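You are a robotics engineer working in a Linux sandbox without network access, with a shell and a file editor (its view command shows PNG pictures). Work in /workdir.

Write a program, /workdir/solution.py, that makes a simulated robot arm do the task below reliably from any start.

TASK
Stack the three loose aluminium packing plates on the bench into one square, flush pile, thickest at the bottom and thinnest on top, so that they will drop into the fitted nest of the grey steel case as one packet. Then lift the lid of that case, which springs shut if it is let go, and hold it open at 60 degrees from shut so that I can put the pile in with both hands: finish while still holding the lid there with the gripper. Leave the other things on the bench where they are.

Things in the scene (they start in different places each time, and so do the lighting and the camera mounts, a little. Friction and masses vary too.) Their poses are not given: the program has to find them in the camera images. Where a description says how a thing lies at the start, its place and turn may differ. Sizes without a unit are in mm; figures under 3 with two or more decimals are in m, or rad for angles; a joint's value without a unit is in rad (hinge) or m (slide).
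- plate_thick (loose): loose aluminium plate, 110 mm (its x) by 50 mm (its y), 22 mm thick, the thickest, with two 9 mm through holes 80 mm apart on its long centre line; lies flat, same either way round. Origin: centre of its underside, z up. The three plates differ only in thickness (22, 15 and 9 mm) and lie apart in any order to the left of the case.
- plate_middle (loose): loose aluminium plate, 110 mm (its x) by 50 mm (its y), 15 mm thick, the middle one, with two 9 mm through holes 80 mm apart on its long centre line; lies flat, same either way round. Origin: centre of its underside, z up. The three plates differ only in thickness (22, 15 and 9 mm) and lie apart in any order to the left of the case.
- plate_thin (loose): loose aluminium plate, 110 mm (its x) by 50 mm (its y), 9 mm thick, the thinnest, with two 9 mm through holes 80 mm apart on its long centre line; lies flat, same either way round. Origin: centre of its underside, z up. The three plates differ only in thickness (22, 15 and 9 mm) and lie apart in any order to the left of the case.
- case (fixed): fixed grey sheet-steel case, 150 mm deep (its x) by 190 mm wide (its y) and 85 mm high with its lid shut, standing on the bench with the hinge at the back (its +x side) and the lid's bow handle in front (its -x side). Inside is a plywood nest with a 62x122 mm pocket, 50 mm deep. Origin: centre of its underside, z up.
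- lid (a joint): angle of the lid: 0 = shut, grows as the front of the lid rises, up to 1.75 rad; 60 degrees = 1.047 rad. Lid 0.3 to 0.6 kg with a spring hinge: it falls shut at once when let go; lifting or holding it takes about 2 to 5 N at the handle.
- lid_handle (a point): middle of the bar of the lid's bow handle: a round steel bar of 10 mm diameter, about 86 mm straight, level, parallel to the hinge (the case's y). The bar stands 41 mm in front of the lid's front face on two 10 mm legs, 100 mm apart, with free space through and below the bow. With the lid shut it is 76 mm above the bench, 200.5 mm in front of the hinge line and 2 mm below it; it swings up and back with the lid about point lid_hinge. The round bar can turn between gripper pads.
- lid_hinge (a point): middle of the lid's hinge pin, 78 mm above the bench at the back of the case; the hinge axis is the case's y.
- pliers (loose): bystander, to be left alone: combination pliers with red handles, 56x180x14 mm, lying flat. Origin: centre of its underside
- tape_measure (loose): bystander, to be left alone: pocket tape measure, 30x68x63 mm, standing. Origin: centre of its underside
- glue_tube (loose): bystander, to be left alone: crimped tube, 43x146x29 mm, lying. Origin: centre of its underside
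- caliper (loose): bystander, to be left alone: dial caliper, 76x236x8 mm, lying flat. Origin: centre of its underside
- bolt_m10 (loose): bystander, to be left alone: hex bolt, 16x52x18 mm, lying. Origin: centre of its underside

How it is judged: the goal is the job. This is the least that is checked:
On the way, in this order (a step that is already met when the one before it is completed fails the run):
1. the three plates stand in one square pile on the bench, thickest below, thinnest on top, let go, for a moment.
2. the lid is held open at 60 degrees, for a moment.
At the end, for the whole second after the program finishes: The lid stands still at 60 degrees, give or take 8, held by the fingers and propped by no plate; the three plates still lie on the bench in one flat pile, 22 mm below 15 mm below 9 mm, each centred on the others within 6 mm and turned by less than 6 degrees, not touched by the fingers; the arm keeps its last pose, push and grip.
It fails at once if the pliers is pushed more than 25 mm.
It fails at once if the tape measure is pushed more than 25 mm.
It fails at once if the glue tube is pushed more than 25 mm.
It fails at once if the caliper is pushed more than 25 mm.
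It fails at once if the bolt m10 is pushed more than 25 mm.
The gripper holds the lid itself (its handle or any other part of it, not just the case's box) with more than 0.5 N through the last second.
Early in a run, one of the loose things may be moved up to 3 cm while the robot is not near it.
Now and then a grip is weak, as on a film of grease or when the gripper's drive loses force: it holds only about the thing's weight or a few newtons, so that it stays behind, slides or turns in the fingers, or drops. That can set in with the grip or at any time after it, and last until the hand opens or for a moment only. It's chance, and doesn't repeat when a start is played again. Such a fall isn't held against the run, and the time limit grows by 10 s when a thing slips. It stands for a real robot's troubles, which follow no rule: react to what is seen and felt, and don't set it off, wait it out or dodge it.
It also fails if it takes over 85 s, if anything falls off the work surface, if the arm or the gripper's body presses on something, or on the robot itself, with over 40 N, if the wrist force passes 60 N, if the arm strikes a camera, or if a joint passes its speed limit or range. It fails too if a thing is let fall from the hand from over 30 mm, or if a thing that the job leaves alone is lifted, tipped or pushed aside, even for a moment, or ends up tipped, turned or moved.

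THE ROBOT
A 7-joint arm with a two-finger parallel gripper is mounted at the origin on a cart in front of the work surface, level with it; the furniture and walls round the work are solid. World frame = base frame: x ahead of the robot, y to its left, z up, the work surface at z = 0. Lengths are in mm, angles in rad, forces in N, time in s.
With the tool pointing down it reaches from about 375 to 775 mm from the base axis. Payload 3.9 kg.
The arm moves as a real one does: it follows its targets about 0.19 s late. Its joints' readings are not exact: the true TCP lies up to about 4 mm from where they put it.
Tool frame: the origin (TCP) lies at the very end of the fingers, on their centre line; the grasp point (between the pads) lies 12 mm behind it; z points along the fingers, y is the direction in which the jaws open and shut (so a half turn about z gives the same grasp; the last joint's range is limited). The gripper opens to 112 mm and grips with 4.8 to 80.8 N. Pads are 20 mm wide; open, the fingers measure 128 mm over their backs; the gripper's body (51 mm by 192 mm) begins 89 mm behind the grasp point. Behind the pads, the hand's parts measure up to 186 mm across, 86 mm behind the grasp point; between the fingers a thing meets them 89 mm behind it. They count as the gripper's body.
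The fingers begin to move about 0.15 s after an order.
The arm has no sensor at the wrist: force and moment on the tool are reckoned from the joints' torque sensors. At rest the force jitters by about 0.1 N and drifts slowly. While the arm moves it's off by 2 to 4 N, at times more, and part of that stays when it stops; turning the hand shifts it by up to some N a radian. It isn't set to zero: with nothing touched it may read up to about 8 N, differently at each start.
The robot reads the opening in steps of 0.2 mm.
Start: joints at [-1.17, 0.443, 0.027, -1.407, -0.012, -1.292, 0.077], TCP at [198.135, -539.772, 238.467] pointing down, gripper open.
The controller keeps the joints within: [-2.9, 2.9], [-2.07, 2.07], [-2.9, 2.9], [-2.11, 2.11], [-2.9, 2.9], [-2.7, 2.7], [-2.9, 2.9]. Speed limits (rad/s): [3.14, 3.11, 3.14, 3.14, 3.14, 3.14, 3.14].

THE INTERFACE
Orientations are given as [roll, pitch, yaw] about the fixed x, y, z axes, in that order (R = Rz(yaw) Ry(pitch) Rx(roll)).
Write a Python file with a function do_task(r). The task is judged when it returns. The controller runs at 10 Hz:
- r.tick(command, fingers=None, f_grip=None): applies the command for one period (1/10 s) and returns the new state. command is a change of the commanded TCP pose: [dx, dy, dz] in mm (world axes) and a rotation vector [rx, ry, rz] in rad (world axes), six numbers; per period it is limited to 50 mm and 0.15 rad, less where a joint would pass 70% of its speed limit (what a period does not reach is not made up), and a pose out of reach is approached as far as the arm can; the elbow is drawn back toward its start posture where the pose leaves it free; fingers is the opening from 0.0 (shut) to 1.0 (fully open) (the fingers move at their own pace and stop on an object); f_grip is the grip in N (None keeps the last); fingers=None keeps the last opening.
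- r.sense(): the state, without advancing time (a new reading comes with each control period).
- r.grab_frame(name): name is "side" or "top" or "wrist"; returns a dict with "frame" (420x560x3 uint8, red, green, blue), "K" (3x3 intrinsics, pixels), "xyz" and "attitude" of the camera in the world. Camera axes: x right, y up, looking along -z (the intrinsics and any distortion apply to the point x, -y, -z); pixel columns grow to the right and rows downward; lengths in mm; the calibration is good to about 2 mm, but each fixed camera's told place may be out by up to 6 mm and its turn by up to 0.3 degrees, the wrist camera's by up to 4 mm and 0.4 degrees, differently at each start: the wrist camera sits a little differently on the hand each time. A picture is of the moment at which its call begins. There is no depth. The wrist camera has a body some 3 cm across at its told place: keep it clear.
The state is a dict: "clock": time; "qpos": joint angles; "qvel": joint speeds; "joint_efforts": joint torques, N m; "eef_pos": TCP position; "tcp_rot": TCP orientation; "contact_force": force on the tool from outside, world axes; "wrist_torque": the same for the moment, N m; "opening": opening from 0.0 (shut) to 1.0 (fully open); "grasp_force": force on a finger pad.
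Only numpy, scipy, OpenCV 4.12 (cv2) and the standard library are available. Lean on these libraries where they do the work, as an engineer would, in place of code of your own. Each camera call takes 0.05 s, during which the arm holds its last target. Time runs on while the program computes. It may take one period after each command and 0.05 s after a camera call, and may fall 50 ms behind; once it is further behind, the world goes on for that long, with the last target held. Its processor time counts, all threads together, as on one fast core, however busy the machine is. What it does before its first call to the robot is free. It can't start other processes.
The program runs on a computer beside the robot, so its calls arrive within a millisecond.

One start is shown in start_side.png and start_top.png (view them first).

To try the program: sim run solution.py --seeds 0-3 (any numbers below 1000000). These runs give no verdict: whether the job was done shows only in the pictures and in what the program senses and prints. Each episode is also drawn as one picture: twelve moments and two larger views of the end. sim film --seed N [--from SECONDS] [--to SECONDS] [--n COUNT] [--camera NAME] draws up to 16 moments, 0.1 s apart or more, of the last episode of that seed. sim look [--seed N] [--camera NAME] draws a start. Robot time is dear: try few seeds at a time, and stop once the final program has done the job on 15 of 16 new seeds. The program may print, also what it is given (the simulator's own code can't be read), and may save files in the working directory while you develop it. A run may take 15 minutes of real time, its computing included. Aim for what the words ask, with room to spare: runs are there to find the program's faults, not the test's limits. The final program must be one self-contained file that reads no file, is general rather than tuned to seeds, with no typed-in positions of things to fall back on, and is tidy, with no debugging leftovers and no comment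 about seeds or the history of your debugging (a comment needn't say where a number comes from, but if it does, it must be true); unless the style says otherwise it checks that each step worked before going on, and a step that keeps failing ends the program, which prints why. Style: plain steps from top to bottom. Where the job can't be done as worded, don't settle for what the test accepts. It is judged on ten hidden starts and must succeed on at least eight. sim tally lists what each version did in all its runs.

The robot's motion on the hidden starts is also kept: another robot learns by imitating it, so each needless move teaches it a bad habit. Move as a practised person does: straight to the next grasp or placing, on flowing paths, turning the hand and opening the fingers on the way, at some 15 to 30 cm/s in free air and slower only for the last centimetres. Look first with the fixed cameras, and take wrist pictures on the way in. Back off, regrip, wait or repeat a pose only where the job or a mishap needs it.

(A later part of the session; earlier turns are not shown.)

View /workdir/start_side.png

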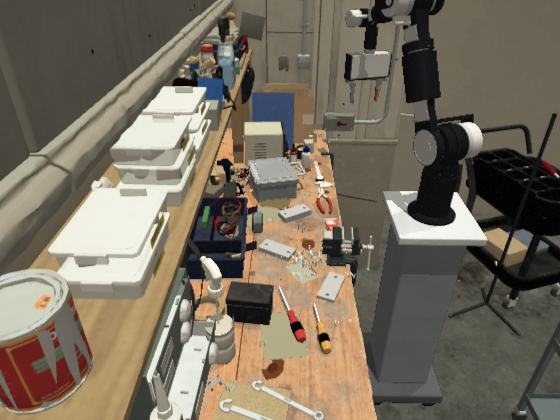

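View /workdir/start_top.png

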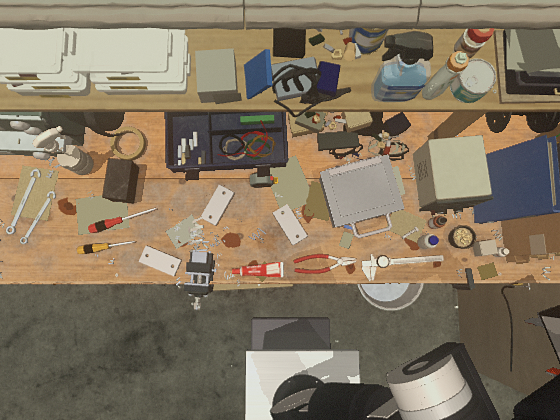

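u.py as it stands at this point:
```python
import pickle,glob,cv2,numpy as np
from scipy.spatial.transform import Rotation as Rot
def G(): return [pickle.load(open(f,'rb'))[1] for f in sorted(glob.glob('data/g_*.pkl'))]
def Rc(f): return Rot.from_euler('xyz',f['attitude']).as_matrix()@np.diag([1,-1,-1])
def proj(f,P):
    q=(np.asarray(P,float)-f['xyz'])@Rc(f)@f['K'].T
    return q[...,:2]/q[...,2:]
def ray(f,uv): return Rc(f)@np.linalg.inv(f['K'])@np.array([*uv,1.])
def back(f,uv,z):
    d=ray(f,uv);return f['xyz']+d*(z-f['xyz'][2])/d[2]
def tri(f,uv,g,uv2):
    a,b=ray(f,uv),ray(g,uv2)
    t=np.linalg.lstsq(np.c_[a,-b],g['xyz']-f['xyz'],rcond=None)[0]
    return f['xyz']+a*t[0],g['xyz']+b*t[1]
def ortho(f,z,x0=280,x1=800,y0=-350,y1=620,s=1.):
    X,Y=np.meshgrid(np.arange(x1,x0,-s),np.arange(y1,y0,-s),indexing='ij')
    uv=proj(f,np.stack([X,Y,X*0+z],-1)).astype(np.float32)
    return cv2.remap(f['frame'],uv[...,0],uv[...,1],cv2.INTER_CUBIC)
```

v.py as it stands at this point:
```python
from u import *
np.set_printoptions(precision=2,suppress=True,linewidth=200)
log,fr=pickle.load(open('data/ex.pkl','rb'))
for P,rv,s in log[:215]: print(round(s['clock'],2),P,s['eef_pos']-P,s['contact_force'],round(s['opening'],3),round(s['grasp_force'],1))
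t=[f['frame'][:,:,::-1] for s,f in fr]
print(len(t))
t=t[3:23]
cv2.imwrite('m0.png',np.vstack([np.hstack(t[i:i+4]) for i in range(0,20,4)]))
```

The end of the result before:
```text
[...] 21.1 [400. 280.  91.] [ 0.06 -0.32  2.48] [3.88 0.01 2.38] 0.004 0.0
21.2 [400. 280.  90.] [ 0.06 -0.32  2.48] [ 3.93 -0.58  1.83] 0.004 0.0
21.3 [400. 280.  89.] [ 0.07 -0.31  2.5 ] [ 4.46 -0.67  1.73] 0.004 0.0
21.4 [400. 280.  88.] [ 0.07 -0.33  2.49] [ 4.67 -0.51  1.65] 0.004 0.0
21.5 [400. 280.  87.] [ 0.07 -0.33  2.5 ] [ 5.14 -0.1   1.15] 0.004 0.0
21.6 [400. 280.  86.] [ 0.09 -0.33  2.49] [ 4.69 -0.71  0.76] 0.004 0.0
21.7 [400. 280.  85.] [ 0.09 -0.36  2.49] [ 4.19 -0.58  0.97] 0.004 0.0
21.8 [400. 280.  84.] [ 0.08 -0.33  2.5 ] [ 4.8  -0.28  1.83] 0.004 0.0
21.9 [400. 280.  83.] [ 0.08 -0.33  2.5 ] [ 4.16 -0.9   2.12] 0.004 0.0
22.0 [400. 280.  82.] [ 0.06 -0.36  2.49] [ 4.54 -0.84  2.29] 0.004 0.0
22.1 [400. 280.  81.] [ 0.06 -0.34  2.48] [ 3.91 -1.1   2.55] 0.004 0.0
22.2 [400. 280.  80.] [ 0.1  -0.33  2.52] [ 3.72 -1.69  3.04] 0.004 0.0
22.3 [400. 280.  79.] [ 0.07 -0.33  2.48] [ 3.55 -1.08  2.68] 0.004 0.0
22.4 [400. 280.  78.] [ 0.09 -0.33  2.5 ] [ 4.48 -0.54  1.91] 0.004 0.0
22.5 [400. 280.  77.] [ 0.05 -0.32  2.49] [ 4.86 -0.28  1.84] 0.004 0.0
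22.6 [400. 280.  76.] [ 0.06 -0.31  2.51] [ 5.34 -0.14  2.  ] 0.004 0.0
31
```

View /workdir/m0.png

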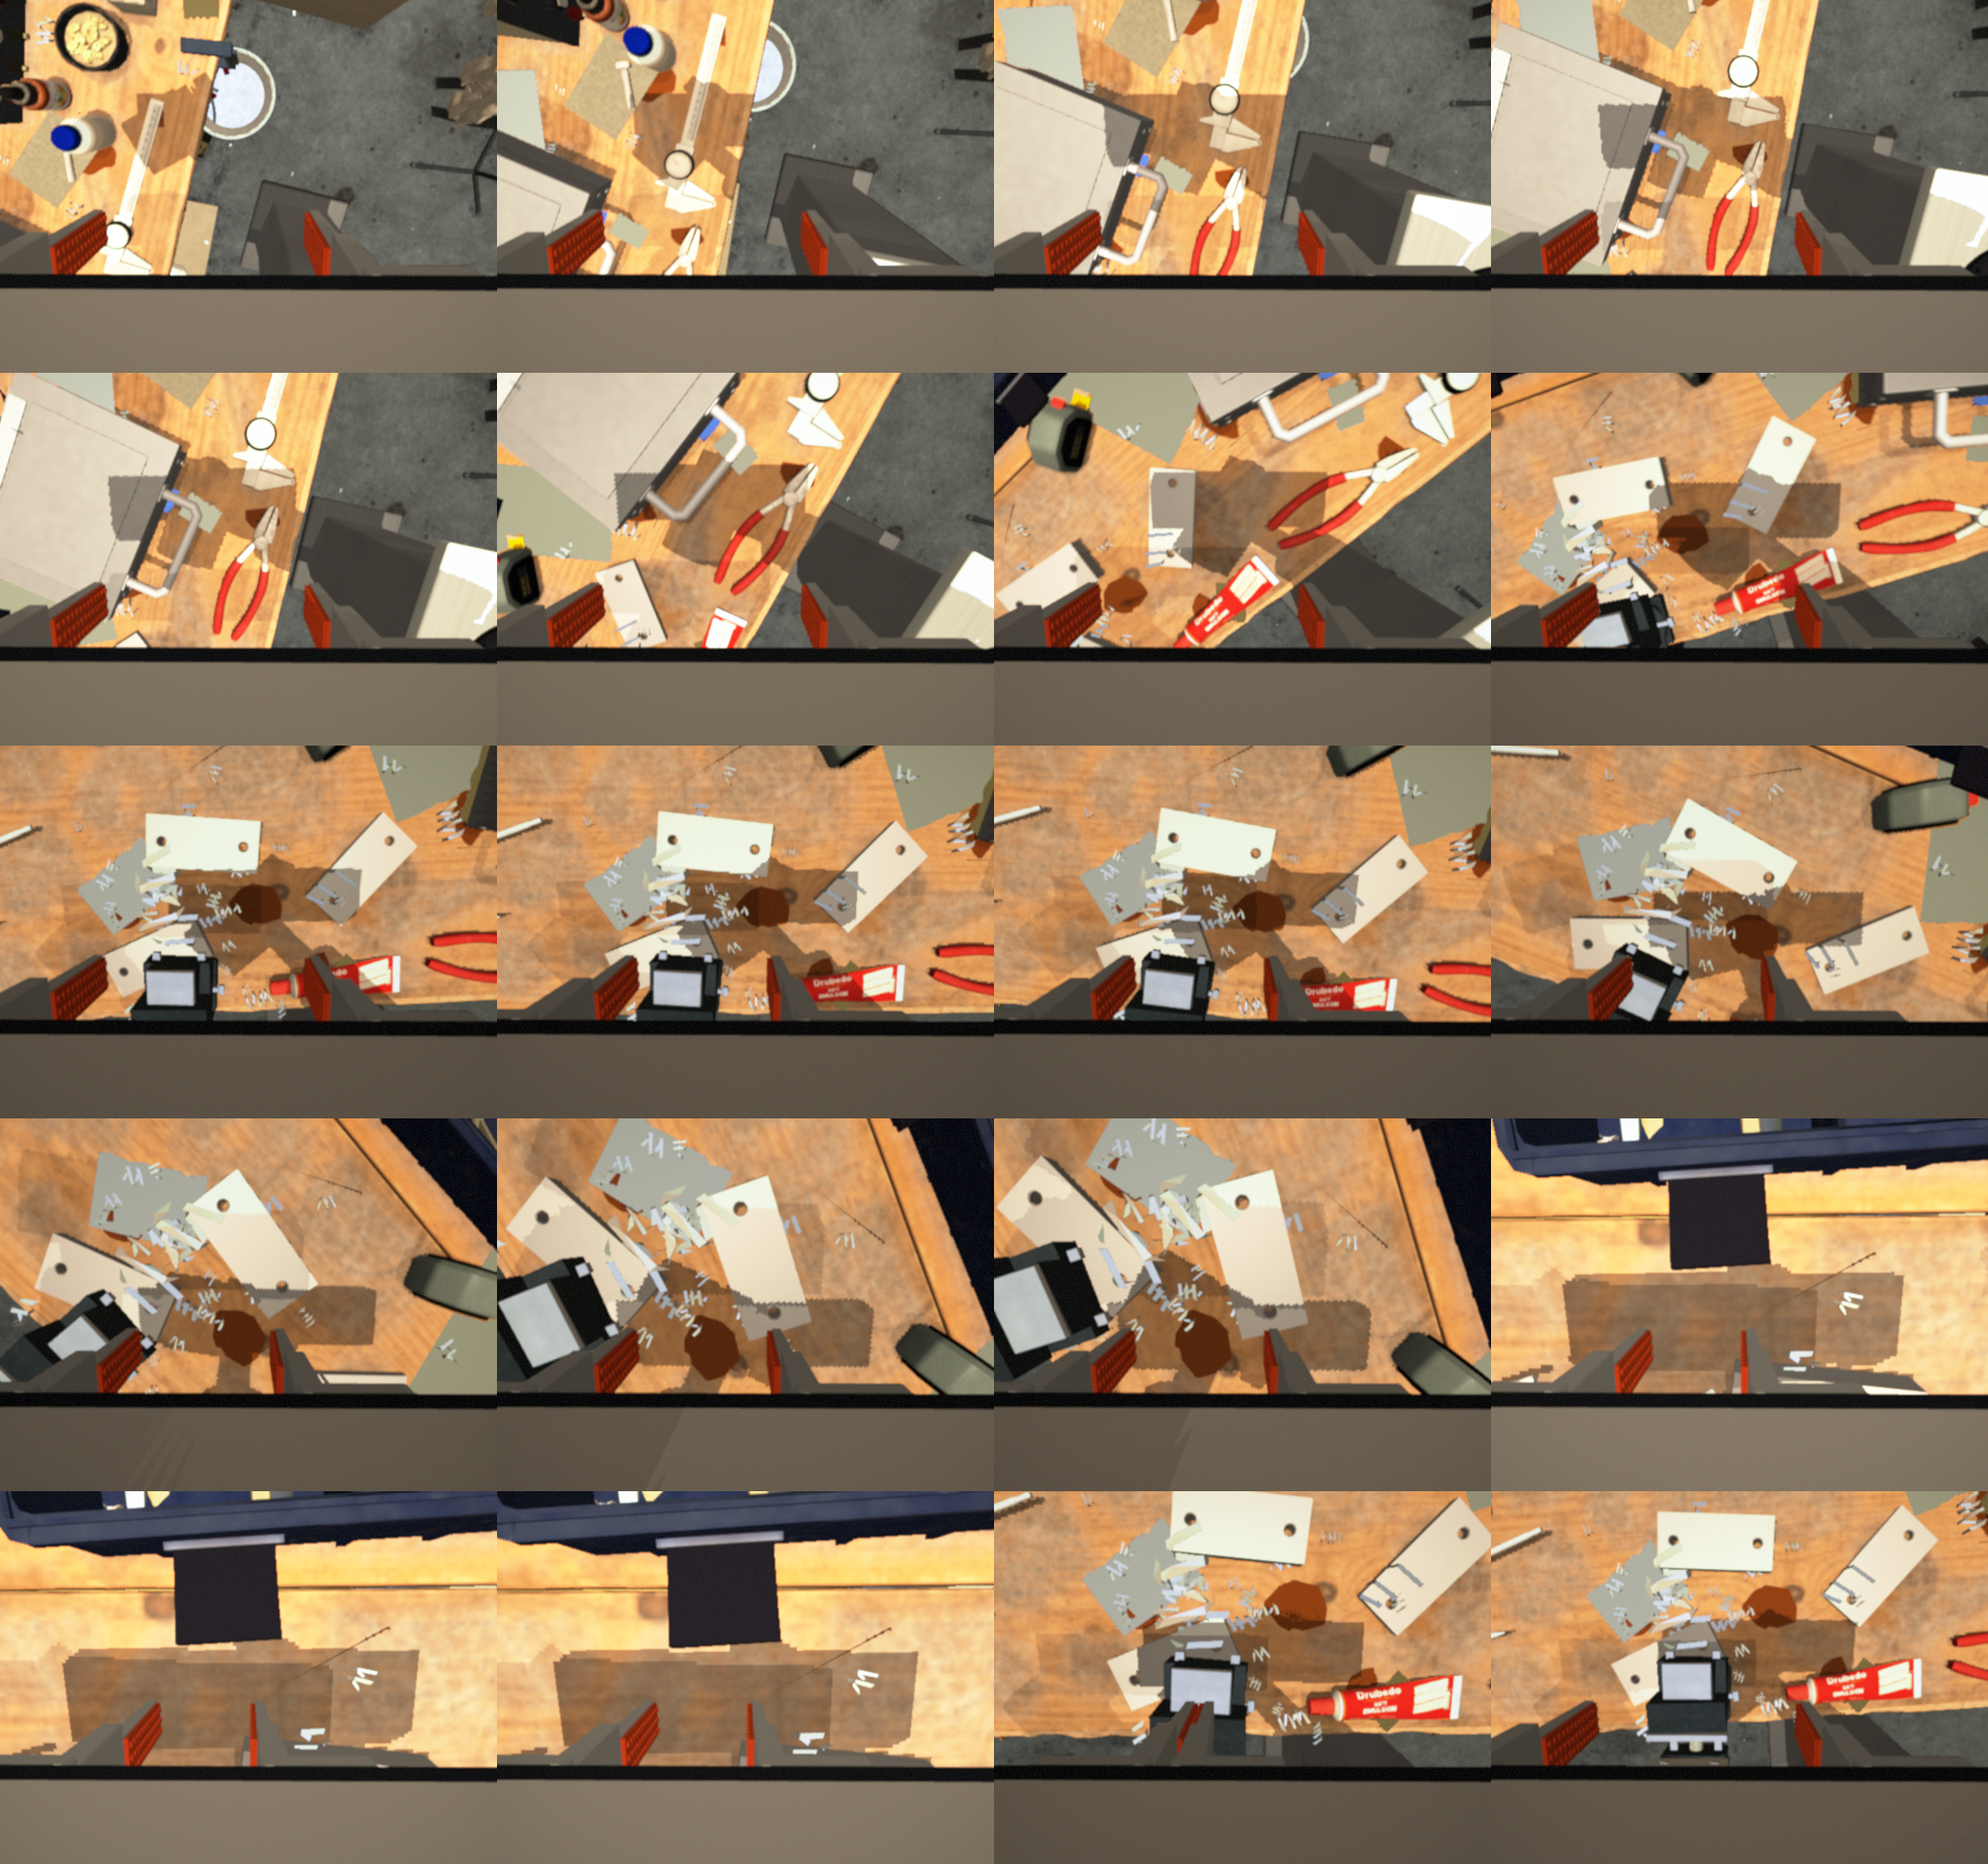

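```bash
cd /workdir; cat > v.py <<'E'
from u import *
np.set_printoptions(precision=2,suppress=True,linewidth=200)
log,fr=pickle.load(open('data/ex.pkl','rb'))
for s,f in fr: print(round(s['clock'],2),s['eef_pos'],s['qpos'],s['contact_force'])
print(log[-1][0],log[-1][2]['eef_pos'])
ims=[]
for fn in sorted(glob.glob('data/g_*.pkl'))[:4]:
    s,d=pickle.load(open(fn,'rb')); f=d['wrist']
    R=Rot.from_euler('xyz',s['tcp_rot']).as_matrix()
    im=cv2.resize(f['frame'][220:330,40:420,::-1],None,fx=4,fy=4,interpolation=cv2.INTER_CUBIC)
    for y in (-56,56):
        P=np.array([[10,y,0],[-10,y,0],[-10,y,-30],[10,y,-30]])@R.T+s['eef_pos']
        uv=(proj(f,P)-[40,220]+.5)*4-.5
        cv2.polylines(im,[uv.round().astype(np.int32)],True,(0,255,0))
    ims.append(im)
print(R.T@(f['xyz']-s['eef_pos']),R.T@Rc(f))
cv2.imwrite('m0.png',np.vstack(ims))
t=[f['frame'][:,:,::-1] for s,f in fr[22:31]]
cv2.imwrite('m1.png',np.vstack([np.hstack(t[i:i+3]) for i in range(0,9,3)]))
E
python3 v.py
```

View /workdir/m0.png

View /workdir/m1.png

View /workdir/pics/film_14_8.png

```text
0.0 [ 198.07 -539.44  237.84] [-1.17  0.44  0.03 -1.41 -0.01 -1.29  0.08] [-0.52 -1.19  2.09]
0.45 [ 204.56 -526.8   236.63] [-1.15  0.43  0.03 -1.44 -0.01 -1.28  0.1 ] [0.79 1.68 0.29]
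0.9 [ 241.42 -459.07  238.98] [-1.02  0.33  0.02 -1.58 -0.01 -1.24  0.25] [-0.82 -0.62  1.05]
1.35 [ 294.81 -355.96  239.86] [-0.82  0.21  0.03 -1.73 -0.01 -1.2   0.52] [-0.22  0.4   2.11]
1.8 [ 354.33 -244.42  240.36] [-0.59  0.14  0.09 -1.82 -0.01 -1.18  0.85] [-1.2   0.46  1.21]
2.25 [ 399.21 -156.7   240.65] [-0.41  0.12  0.14 -1.83 -0.02 -1.18  1.13] [0.47 0.91 0.9 ]
3.1 [ 420.06 -120.97  240.67] [-0.3   0.14  0.12 -1.81 -0.02 -1.19  1.23] [-0.83 -0.74  1.83]
3.55 [ 421.75 -107.89  238.99] [-0.25  0.15  0.11 -1.81 -0.02 -1.19  1.21] [-0.32 -0.52  1.81]
4.0 [427.26 -34.61 226.23] [-0.13  0.13  0.16 -1.86 -0.02 -1.15  1.11] [ 0.69 -3.09  1.61]
4.45 [435.12  69.12 212.92] [ 0.03  0.15  0.25 -1.88 -0.04 -1.11  0.98] [ 4.4  -1.    1.85]
4.9 [440.59 171.2  194.72] [ 0.18  0.23  0.32 -1.84 -0.08 -1.09  0.84] [ 5.03 -2.11  2.87]
5.35 [448.71 238.92 182.58] [ 0.29  0.31  0.35 -1.77 -0.12 -1.09  0.72] [ 4.86 -1.54  1.28]
6.4 [450.17 249.65 180.65] [ 0.4   0.33  0.24 -1.73 -0.09 -1.09  0.67] [ 6.02 -1.12  1.53]
6.85 [451.79 248.77 176.17] [ 0.42  0.35  0.21 -1.72 -0.08 -1.08  0.58] [ 6.45 -0.22  0.89]
7.3 [459.91 245.69 149.86] [ 0.39  0.38  0.22 -1.75 -0.09 -1.02  0.26] [5.85 1.2  0.58]
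7.75 [470.94 238.24 113.55] [ 0.35  0.43  0.26 -1.78 -0.13 -0.94 -0.17] [7.96 3.43 1.64]
8.2 [478.59 233.12  87.1 ] [ 0.32  0.47  0.28 -1.8  -0.16 -0.89 -0.47] [7.71 3.46 1.44]
8.85 [478.06 227.9   79.51] [ 0.35  0.49  0.23 -1.8  -0.14 -0.87 -0.56] [7.08 5.85 2.41]
11.9 [569.9  329.51  15.06] [ 0.59  0.83 -0.02 -1.36  0.02 -0.95  0.57] [ 5.43 -0.29  0.77]
13.15 [570.09 329.69   7.72] [ 0.58  0.83  0.01 -1.37 -0.01 -0.93  0.59] [6.21 0.43 1.08]
15.8 [570.15 329.7    1.53] [ 0.56  0.84  0.04 -1.38 -0.03 -0.92  0.61] [-3.05 -2.85 25.94]
18.65 [400.23 279.64 130.51] [ 0.72  0.39 -0.03 -1.81  0.01 -0.94  0.68] [7.38 0.17 0.78]
24.2 [402.19 263.32 180.27] [ 0.73  0.31 -0.09 -1.78  0.03 -1.03  0.7 ] [2.92 0.96 1.42]
24.75 [413.16 184.55 175.91] [ 0.67  0.21 -0.2  -1.94  0.07 -0.86  0.82] [ 3.72 -0.82  1.49]
25.3 [427.5   75.39 170.27] [ 0.61  0.14 -0.41 -2.08  0.16 -0.65  0.93] [ 1.53 -0.33  0.36]
25.85 [441.04 -28.3  167.15] [ 0.68  0.22 -0.79 -2.11  0.52 -0.51  0.79] [-1.19  0.39 -0.34]
26.4 [449.58 -92.65 164.31] [ 0.55  0.27 -0.85 -2.11  0.78 -0.47  0.67] [-0.54  1.9   0.14]
27.05 [ 449.93 -100.47  160.69] [ 0.52  0.28 -0.85 -2.11  0.8  -0.47  0.66] [-2.42  1.55 -0.38]
28.7 [ 416.94 -108.28  140.  ] [ 0.6   0.88 -1.47 -2.11  1.5  -1.13  0.01] [-2.62  1.4   0.54]
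30.85 [ 533.91 -109.83  287.65] [ 0.65  0.62 -1.33 -1.64  0.98 -1.06  0.69] [-0.84  0.93 -1.03]
33.0 [535.82  -7.96 258.49] [-0.03  0.63 -0.24 -1.15  0.44 -1.7   0.2 ] [ 2.35 -1.57 -0.83]
[520.   0. 250.] [535.82  -7.96 258.49]
[  67.51   23.47 -190.83] [[ 0.   -0.98 -0.21]
 [ 1.    0.    0.  ]
 [-0.   -0.21  0.98]]
```

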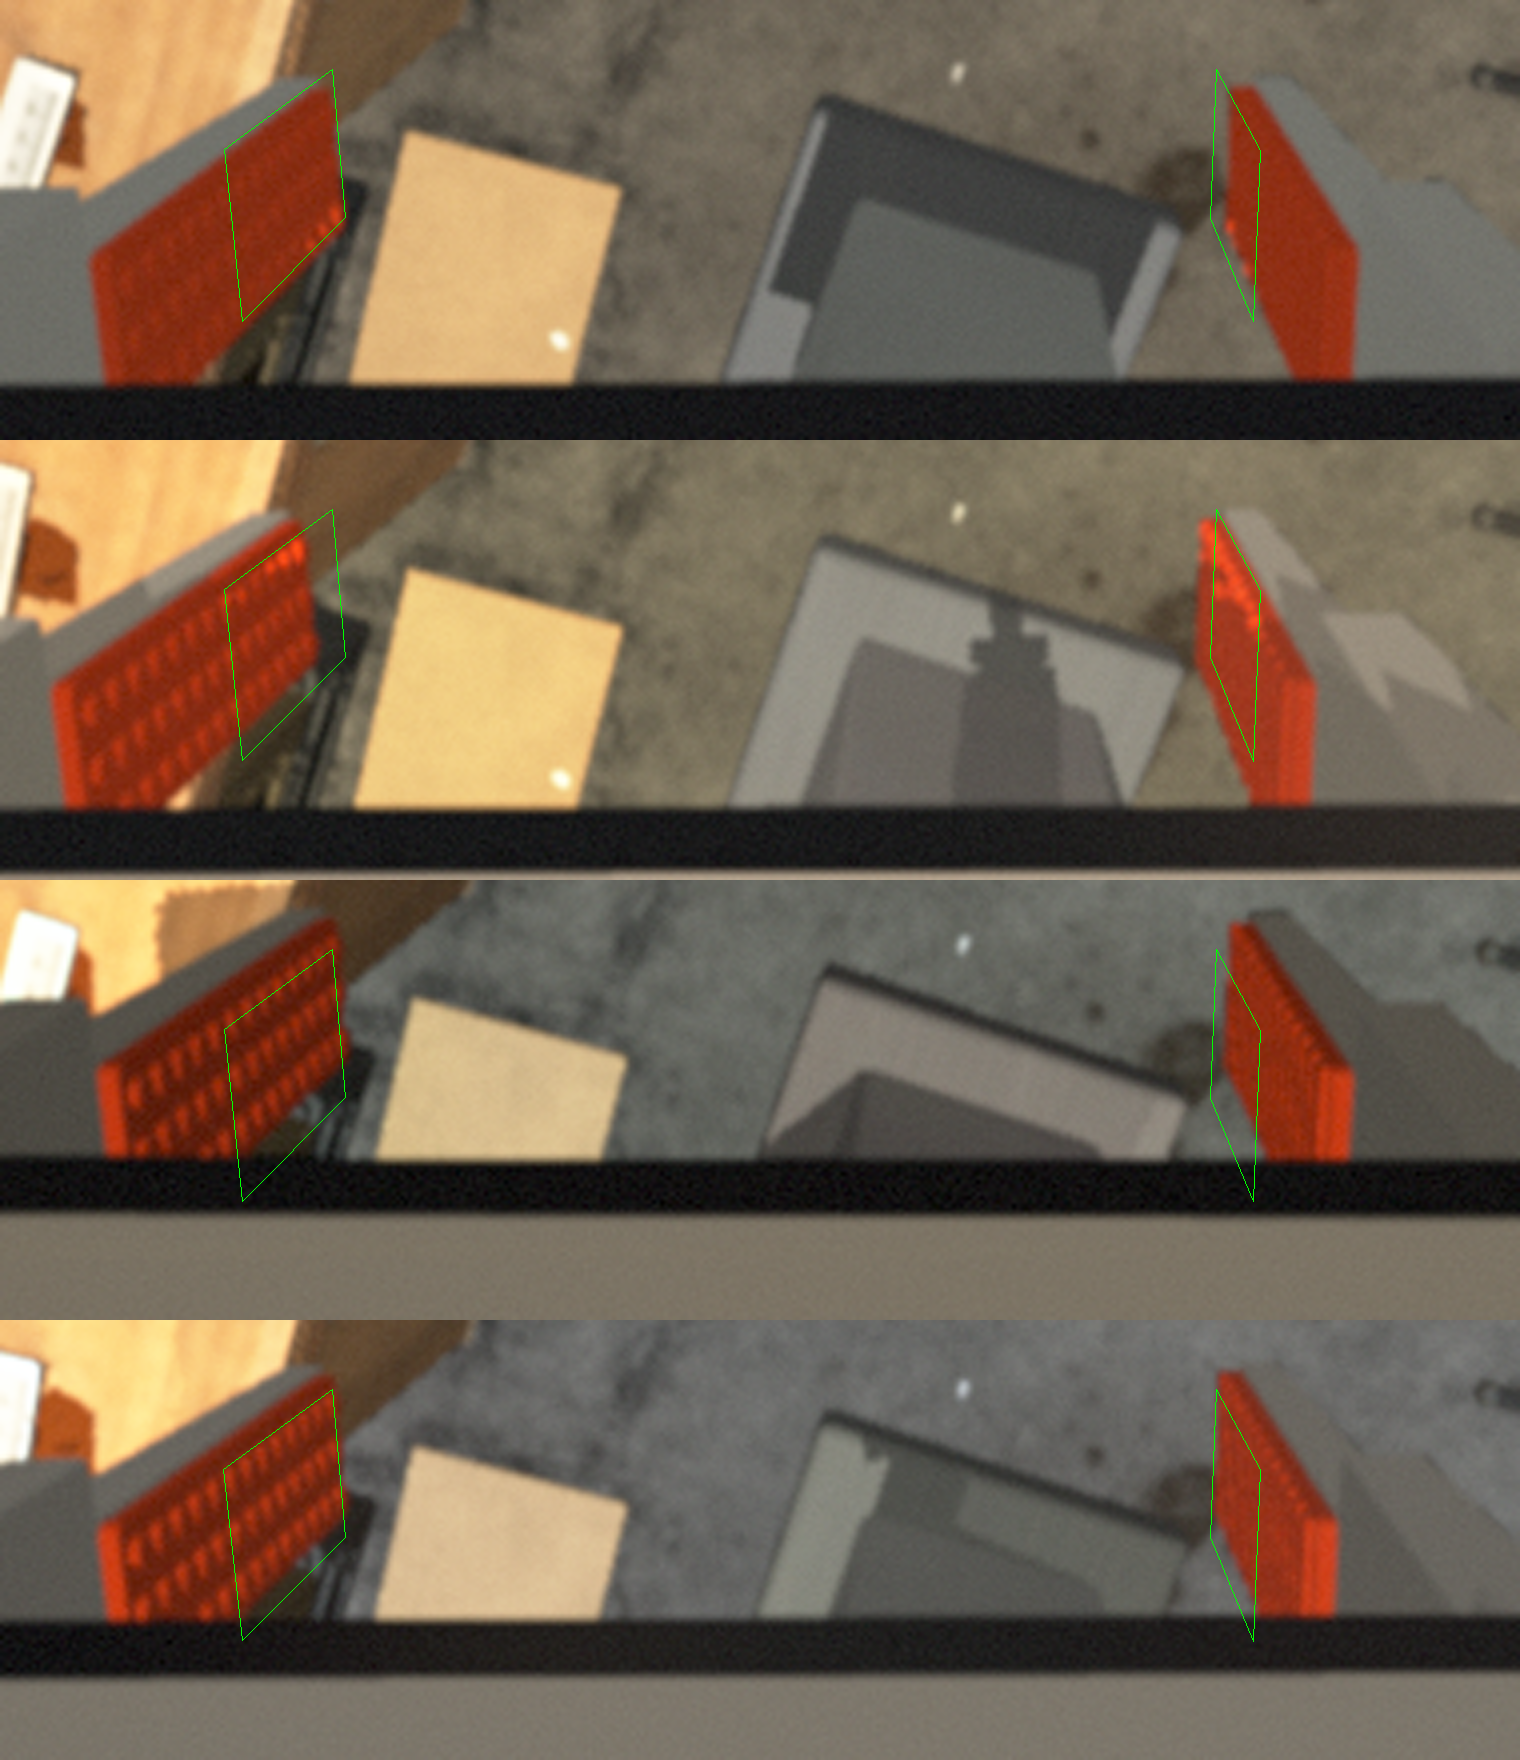

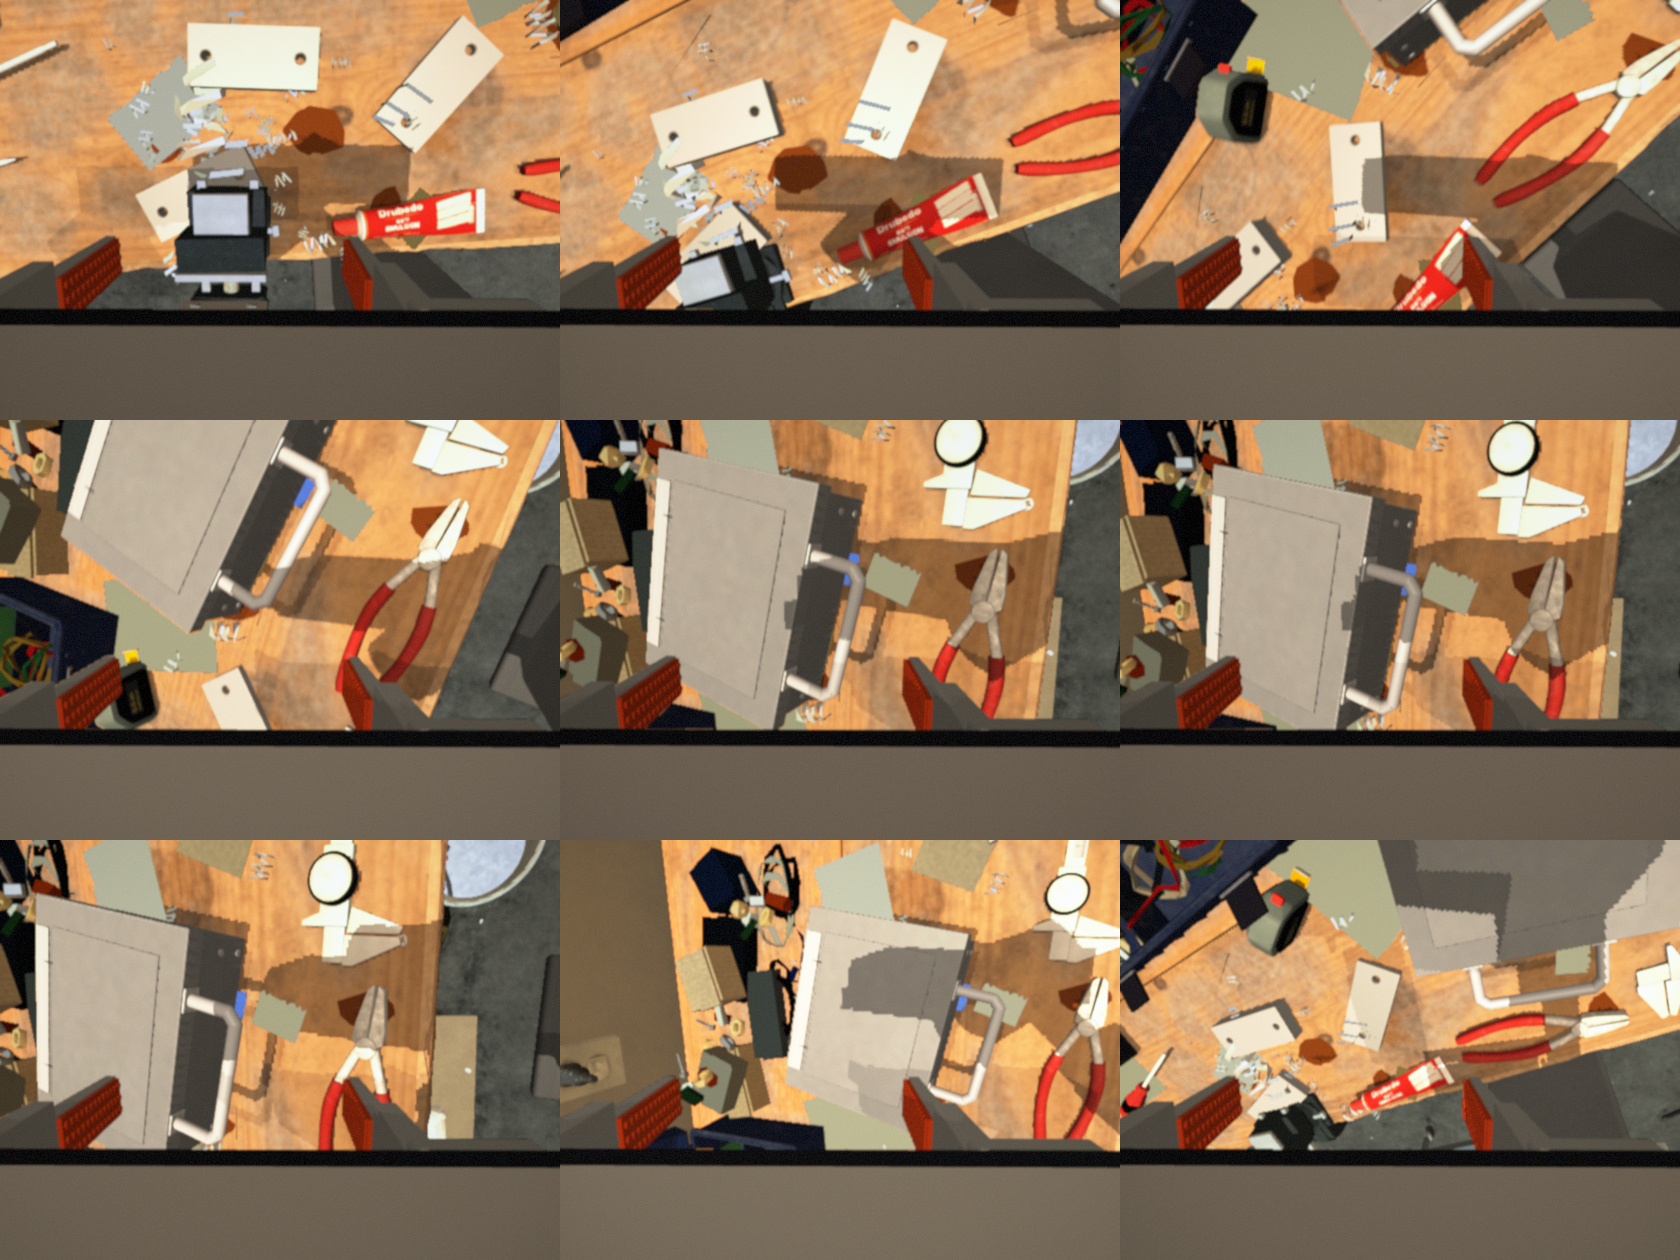

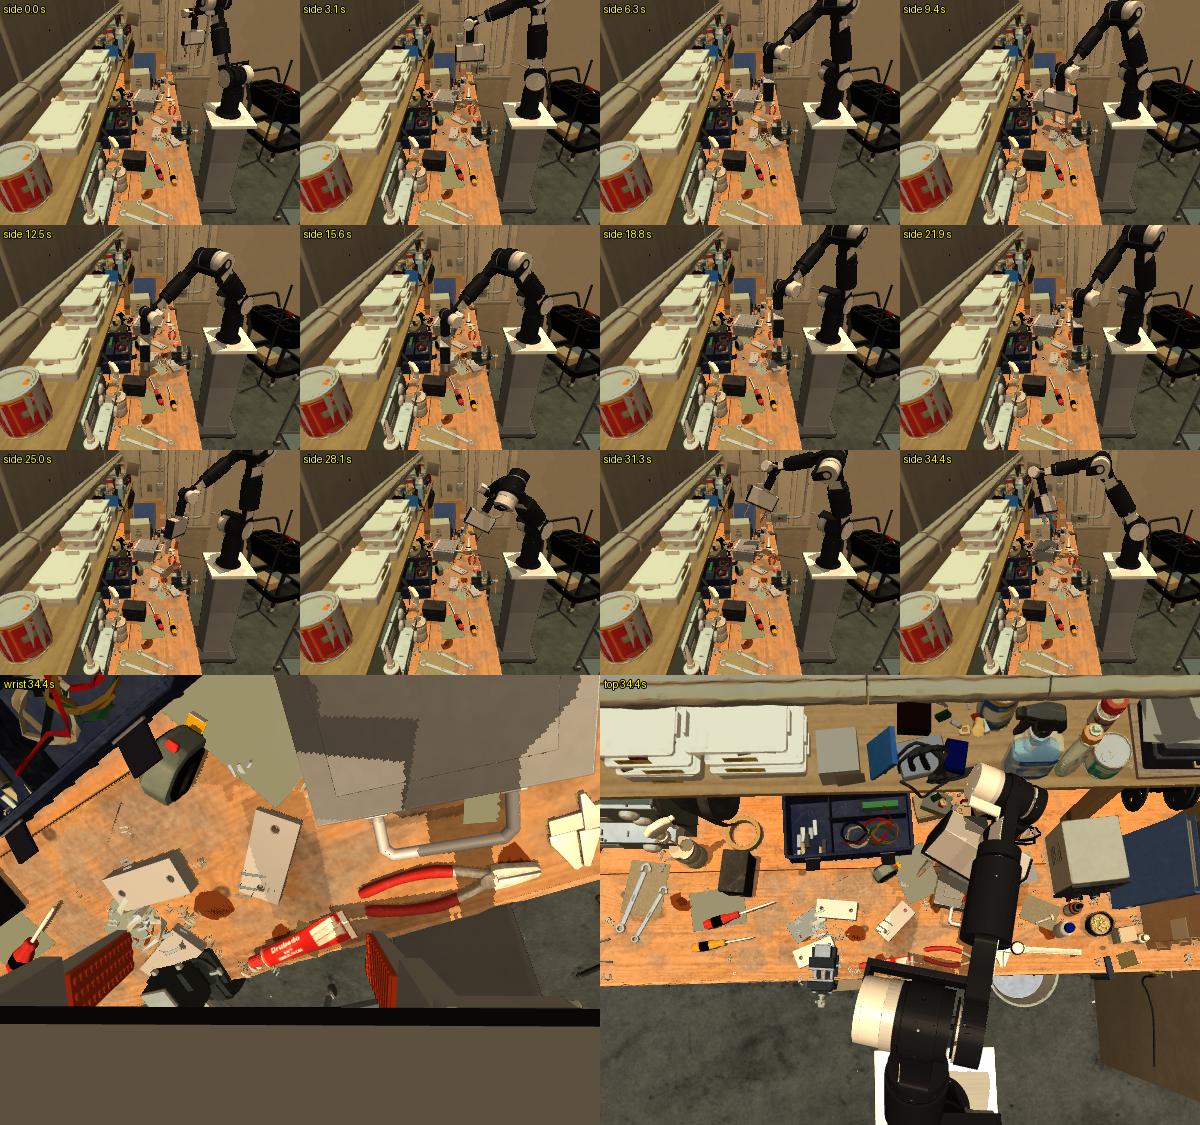

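```bash
cd /workdir; cat > v.py <<'E'
from u import *
from scipy.optimize import least_squares
np.set_printoptions(precision=2,suppress=True,linewidth=200)
log,fr=pickle.load(open('data/ex.pkl','rb'))
Q=np.array([s['qpos'] for _,_,s in log]);P=np.array([s['eef_pos'] for _,_,s in log]);Z=np.array([Rot.from_euler('xyz',s['tcp_rot']).as_matrix()[:,2] for _,_,s in log])
def res(p):
    h,L,a,b,c=p; return np.linalg.norm(P-L*Z-[0,0,h],axis=1)-np.sqrt(a*a+b*b+2*a*b*np.cos(Q[:,3]+c))
o=least_squares(res,[250,300,400,400,0]);print(o.x,np.std(o.fun))
h,L,a,b,c=o.x; print('dmin',np.sqrt(a*a+b*b+2*a*b*np.cos(-2.11+c)))
for x in (430,450,480):
  for t0 in (0,.15):
    out=[]
    for th in np.linspace(0,1.047,6):
        t=t0+(.5-t0)*(th/1.047)**1.5
        p=np.array([x+200*(1-np.cos(th)),-100,76+200*np.sin(th)])-(L-15)*np.array([np.sin(t),0,-np.cos(t)])
        out.append(np.linalg.norm(p-[0,0,h]))
    print(x,t0,np.array(out))
# pad outline
for fn in sorted(glob.glob('data/g_*.pkl')):
    s,d=pickle.load(open(fn,'rb')); im=d['wrist']['frame'].astype(np.float32)+8
    red=np.log(im[...,0]/im[...,1])
    m=(red>.65).astype(np.uint8); m[:200]=0
    n,lab,st,ce=cv2.connectedComponentsWithStats(m)
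    k=1+np.argsort(-st[1:,4])[:3]; print(st[k].tolist())
cv2.imwrite('m0.png',np.vstack([cv2.resize(np.clip(np.log((d['wrist']['frame'][220:330,40:420,0]+8.)/(d['wrist']['frame'][220:330,40:420,1]+8.))*200,0,255),None,fx=3,fy=3) for d in G()[4:9]]))
E
python3 v.py
```

View /workdir/m0.png

```text
[ 39.18 146.72 403.74 403.73   0.17] 12.789141122227896
dmin 456.9559374053847
430 0 [472.55 487.53 507.33 530.6  554.87 577.87]
430 0.15 [454.17 471.01 493.74 520.7  549.48 577.87]
450 0 [490.82 505.2  524.41 547.22 571.21 594.14]
450 0.15 [472.31 488.54 510.71 537.24 565.79 594.14]
480 0 [518.46 532.01 550.41 572.56 596.14 618.96]
480 0.15 [499.8  515.18 536.55 562.49 590.69 618.96]
[[63, 242, 64, 75, 2665], [346, 242, 33, 74, 1480], [1, 280, 5, 3, 7]]
[[53, 240, 67, 73, 2738], [339, 240, 30, 72, 1339], [45, 241, 13, 19, 174]]
[[64, 230, 64, 61, 2318], [346, 231, 32, 60, 1259], [58, 239, 4, 10, 29]]
[[65, 234, 62, 63, 2324], [343, 233, 31, 62, 1227], [50, 239, 12, 15, 148]]
[[64, 242, 64, 73, 2611], [345, 242, 32, 74, 1403], [55, 243, 8, 15, 89]]
[[58, 238, 66, 70, 2640], [345, 238, 32, 70, 1396], [50, 244, 7, 4, 10]]
[[59, 240, 67, 73, 2749], [347, 239, 35, 74, 1531], [52, 243, 8, 16, 80]]
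[[57, 239, 66, 69, 2626], [343, 238, 30, 69, 1322], [55, 246, 5, 13, 38]]
[[56, 238, 67, 73, 2714], [342, 240, 31, 72, 1383], [56, 247, 5, 11, 27]]
[[63, 237, 65, 72, 2580], [348, 237, 33, 72, 1432], [0, 276, 5, 3, 7]]
[[57, 240, 65, 71, 2598], [338, 240, 30, 70, 1307], [46, 241, 13, 18, 175]]
[[67, 241, 63, 73, 2559], [346, 242, 32, 73, 1467], [53, 243, 12, 16, 92]]
[ WARN:0@1.273] global loadsave.cpp:1063 imwrite_ Unsupported depth image for selected encoder is fallbacked to CV_8U.
```

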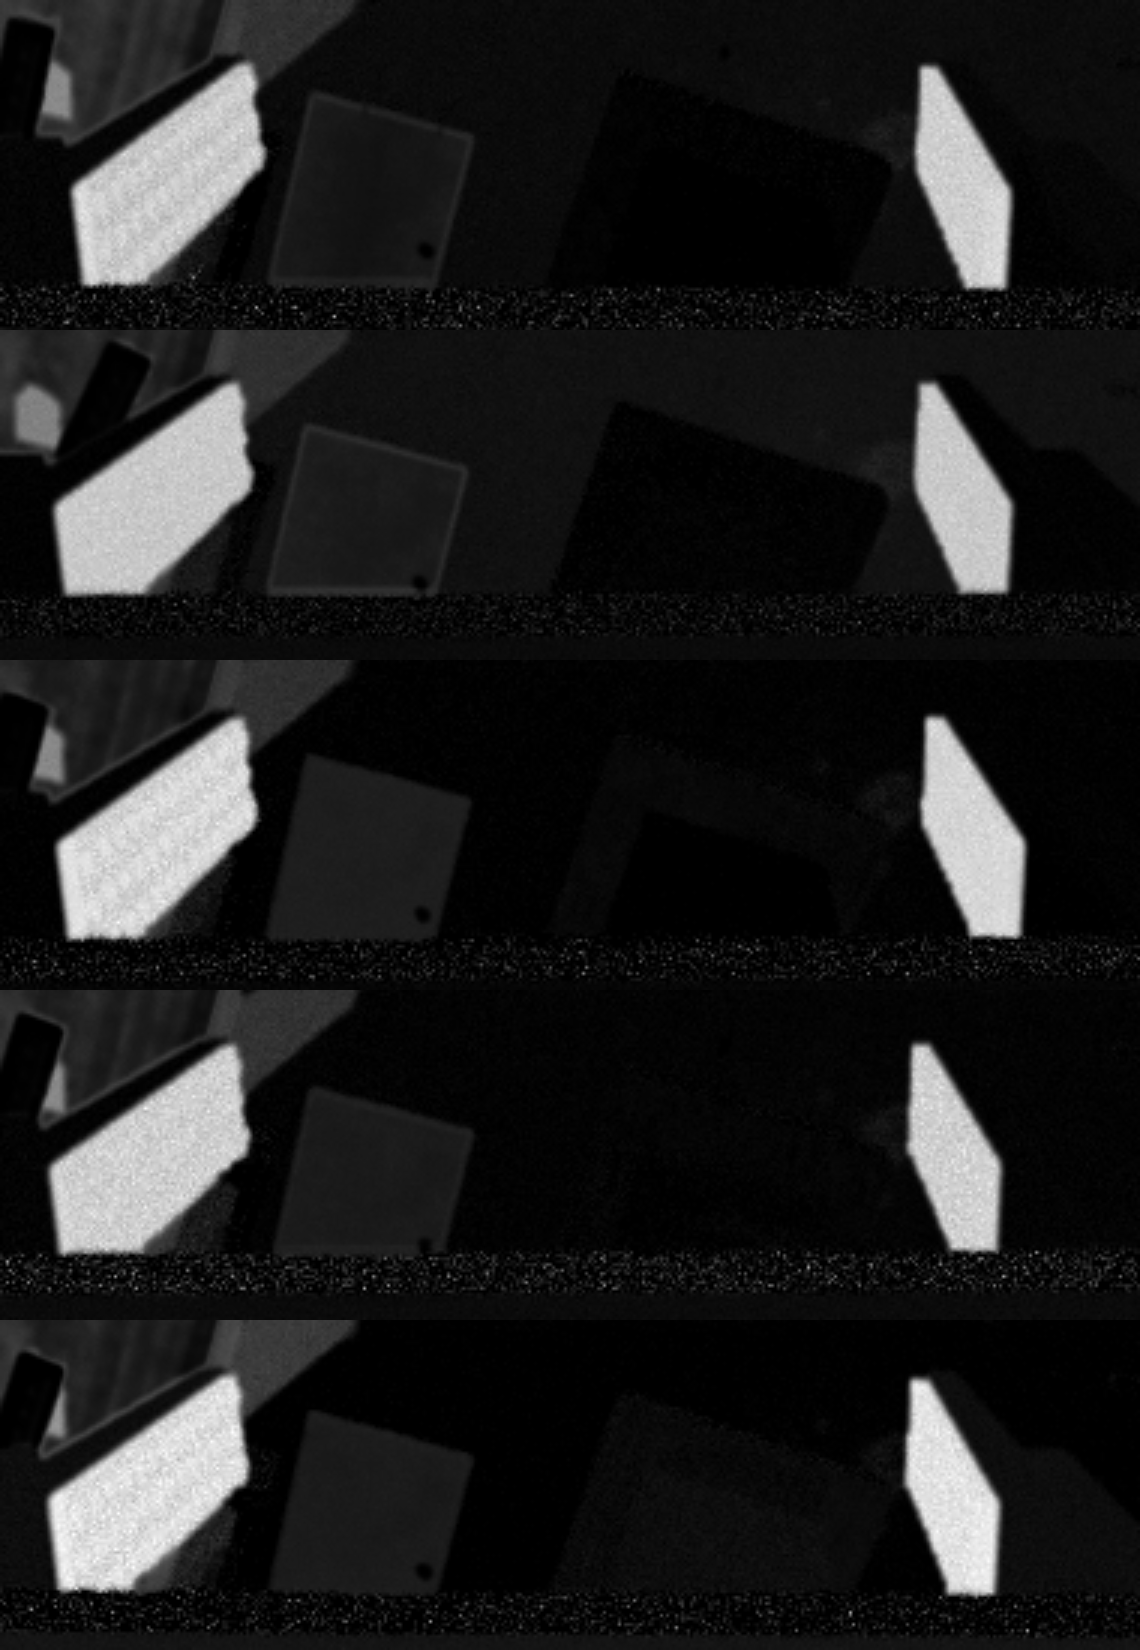

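```bash
cd /workdir; cat > padfit.py <<'E'
from u import *
from scipy.optimize import least_squares
import itertools
np.set_printoptions(precision=2,suppress=True,linewidth=200)
D=[]
for fn in sorted(glob.glob('data/g_*.pkl')):
    s,d=pickle.load(open(fn,'rb')); f=d['wrist']; im=f['frame'].astype(np.float32)
    R=Rot.from_euler('xyz',s['tcp_rot']).as_matrix()
    red=cv2.resize((im[...,0]+8)/(im[...,1]+8),None,fx=3,fy=3)
    m=(red>2.0).astype(np.uint8); m[:600]=0
    cs=sorted(cv2.findContours(m,cv2.RETR_EXTERNAL,cv2.CHAIN_APPROX_NONE)[0],key=cv2.contourArea)[-2:]
    cs=sorted([(c[::6,0]+.5)/3-.5 for c in cs],key=lambda c:c[:,0].mean())
    cs=[c[c[:,1]<c[:,1].max()-4] for c in cs]
    D.append((R.T@(f['xyz']-s['eef_pos']),R.T@Rc(f),f['K'],cs))
def r1(d,e,g):
    t,R,K,cs=d; out=[]
    for sg,c in zip((-1,1),cs):
        P=np.array(list(itertools.product((-g[4],g[4]),(sg*g[0],sg*g[1]),(g[2],g[3]))))
        q=(P-t-e[:3])@(Rot.from_rotvec(e[3:]/1000).as_matrix()@R)@K.T; uv=q[:,:2]/q[:,2:]
        h=uv[cv2.convexHull(uv.astype(np.float32),returnPoints=False)[:,0]]
        T=np.roll(h,-1,0)-h; n=np.c_[T[:,1],-T[:,0]]/np.linalg.norm(T,axis=1)[:,None]
        out.append((c@n.T-(h*n).sum(1)).max(1))
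    return np.r_[np.concatenate(out)/1.,e[:3]/2,e[3:]/3.5]
o=least_squares(lambda p:np.concatenate([r1(d,p[5+6*i:11+6*i],p[:5]) for i,d in enumerate(D)]),np.r_[56,59,0,-60,10,np.zeros(6*len(D))],loss='soft_l1',max_nfev=40)
print(o.x[:5]);E=o.x[5:].reshape(-1,6);print(E,E.mean(0),E.std(0),np.std(o.fun))
E
python3 padfit.py
```

```text
[ 59.58  56.92   0.09 -51.81   9.09]
[[ 1.34 -1.88  0.76 -4.4   1.4   1.68]
 [ 0.78  2.56  0.4  -1.34  0.19  1.88]
 [-3.76 -1.51 -1.3  -0.45  0.2  -4.2 ]
 [-1.66 -0.4  -2.89 -1.85  0.38  1.9 ]
 [ 2.01 -0.68 -0.76  1.68  0.68 -2.17]
 [-0.99 -0.57  1.45 -2.55  0.98  0.52]
 [-0.62 -1.72  2.97 -2.74  1.41  0.87]
 [-0.77  1.17  0.69  0.6   2.07  2.49]
 [ 0.02  1.18  0.76  1.79  1.23 -4.18]
 [-0.54 -2.03  1.2  -1.05 -0.89  0.11]
 [ 1.36  1.95 -2.27 -3.74  0.65  1.28]
 [ 2.16 -1.44 -1.93  0.15  1.36 -1.26]] [-0.05 -0.28 -0.08 -1.16  0.8  -0.09] [1.64 1.53 1.67 1.92 0.74 2.24] 0.34221364801700194
```

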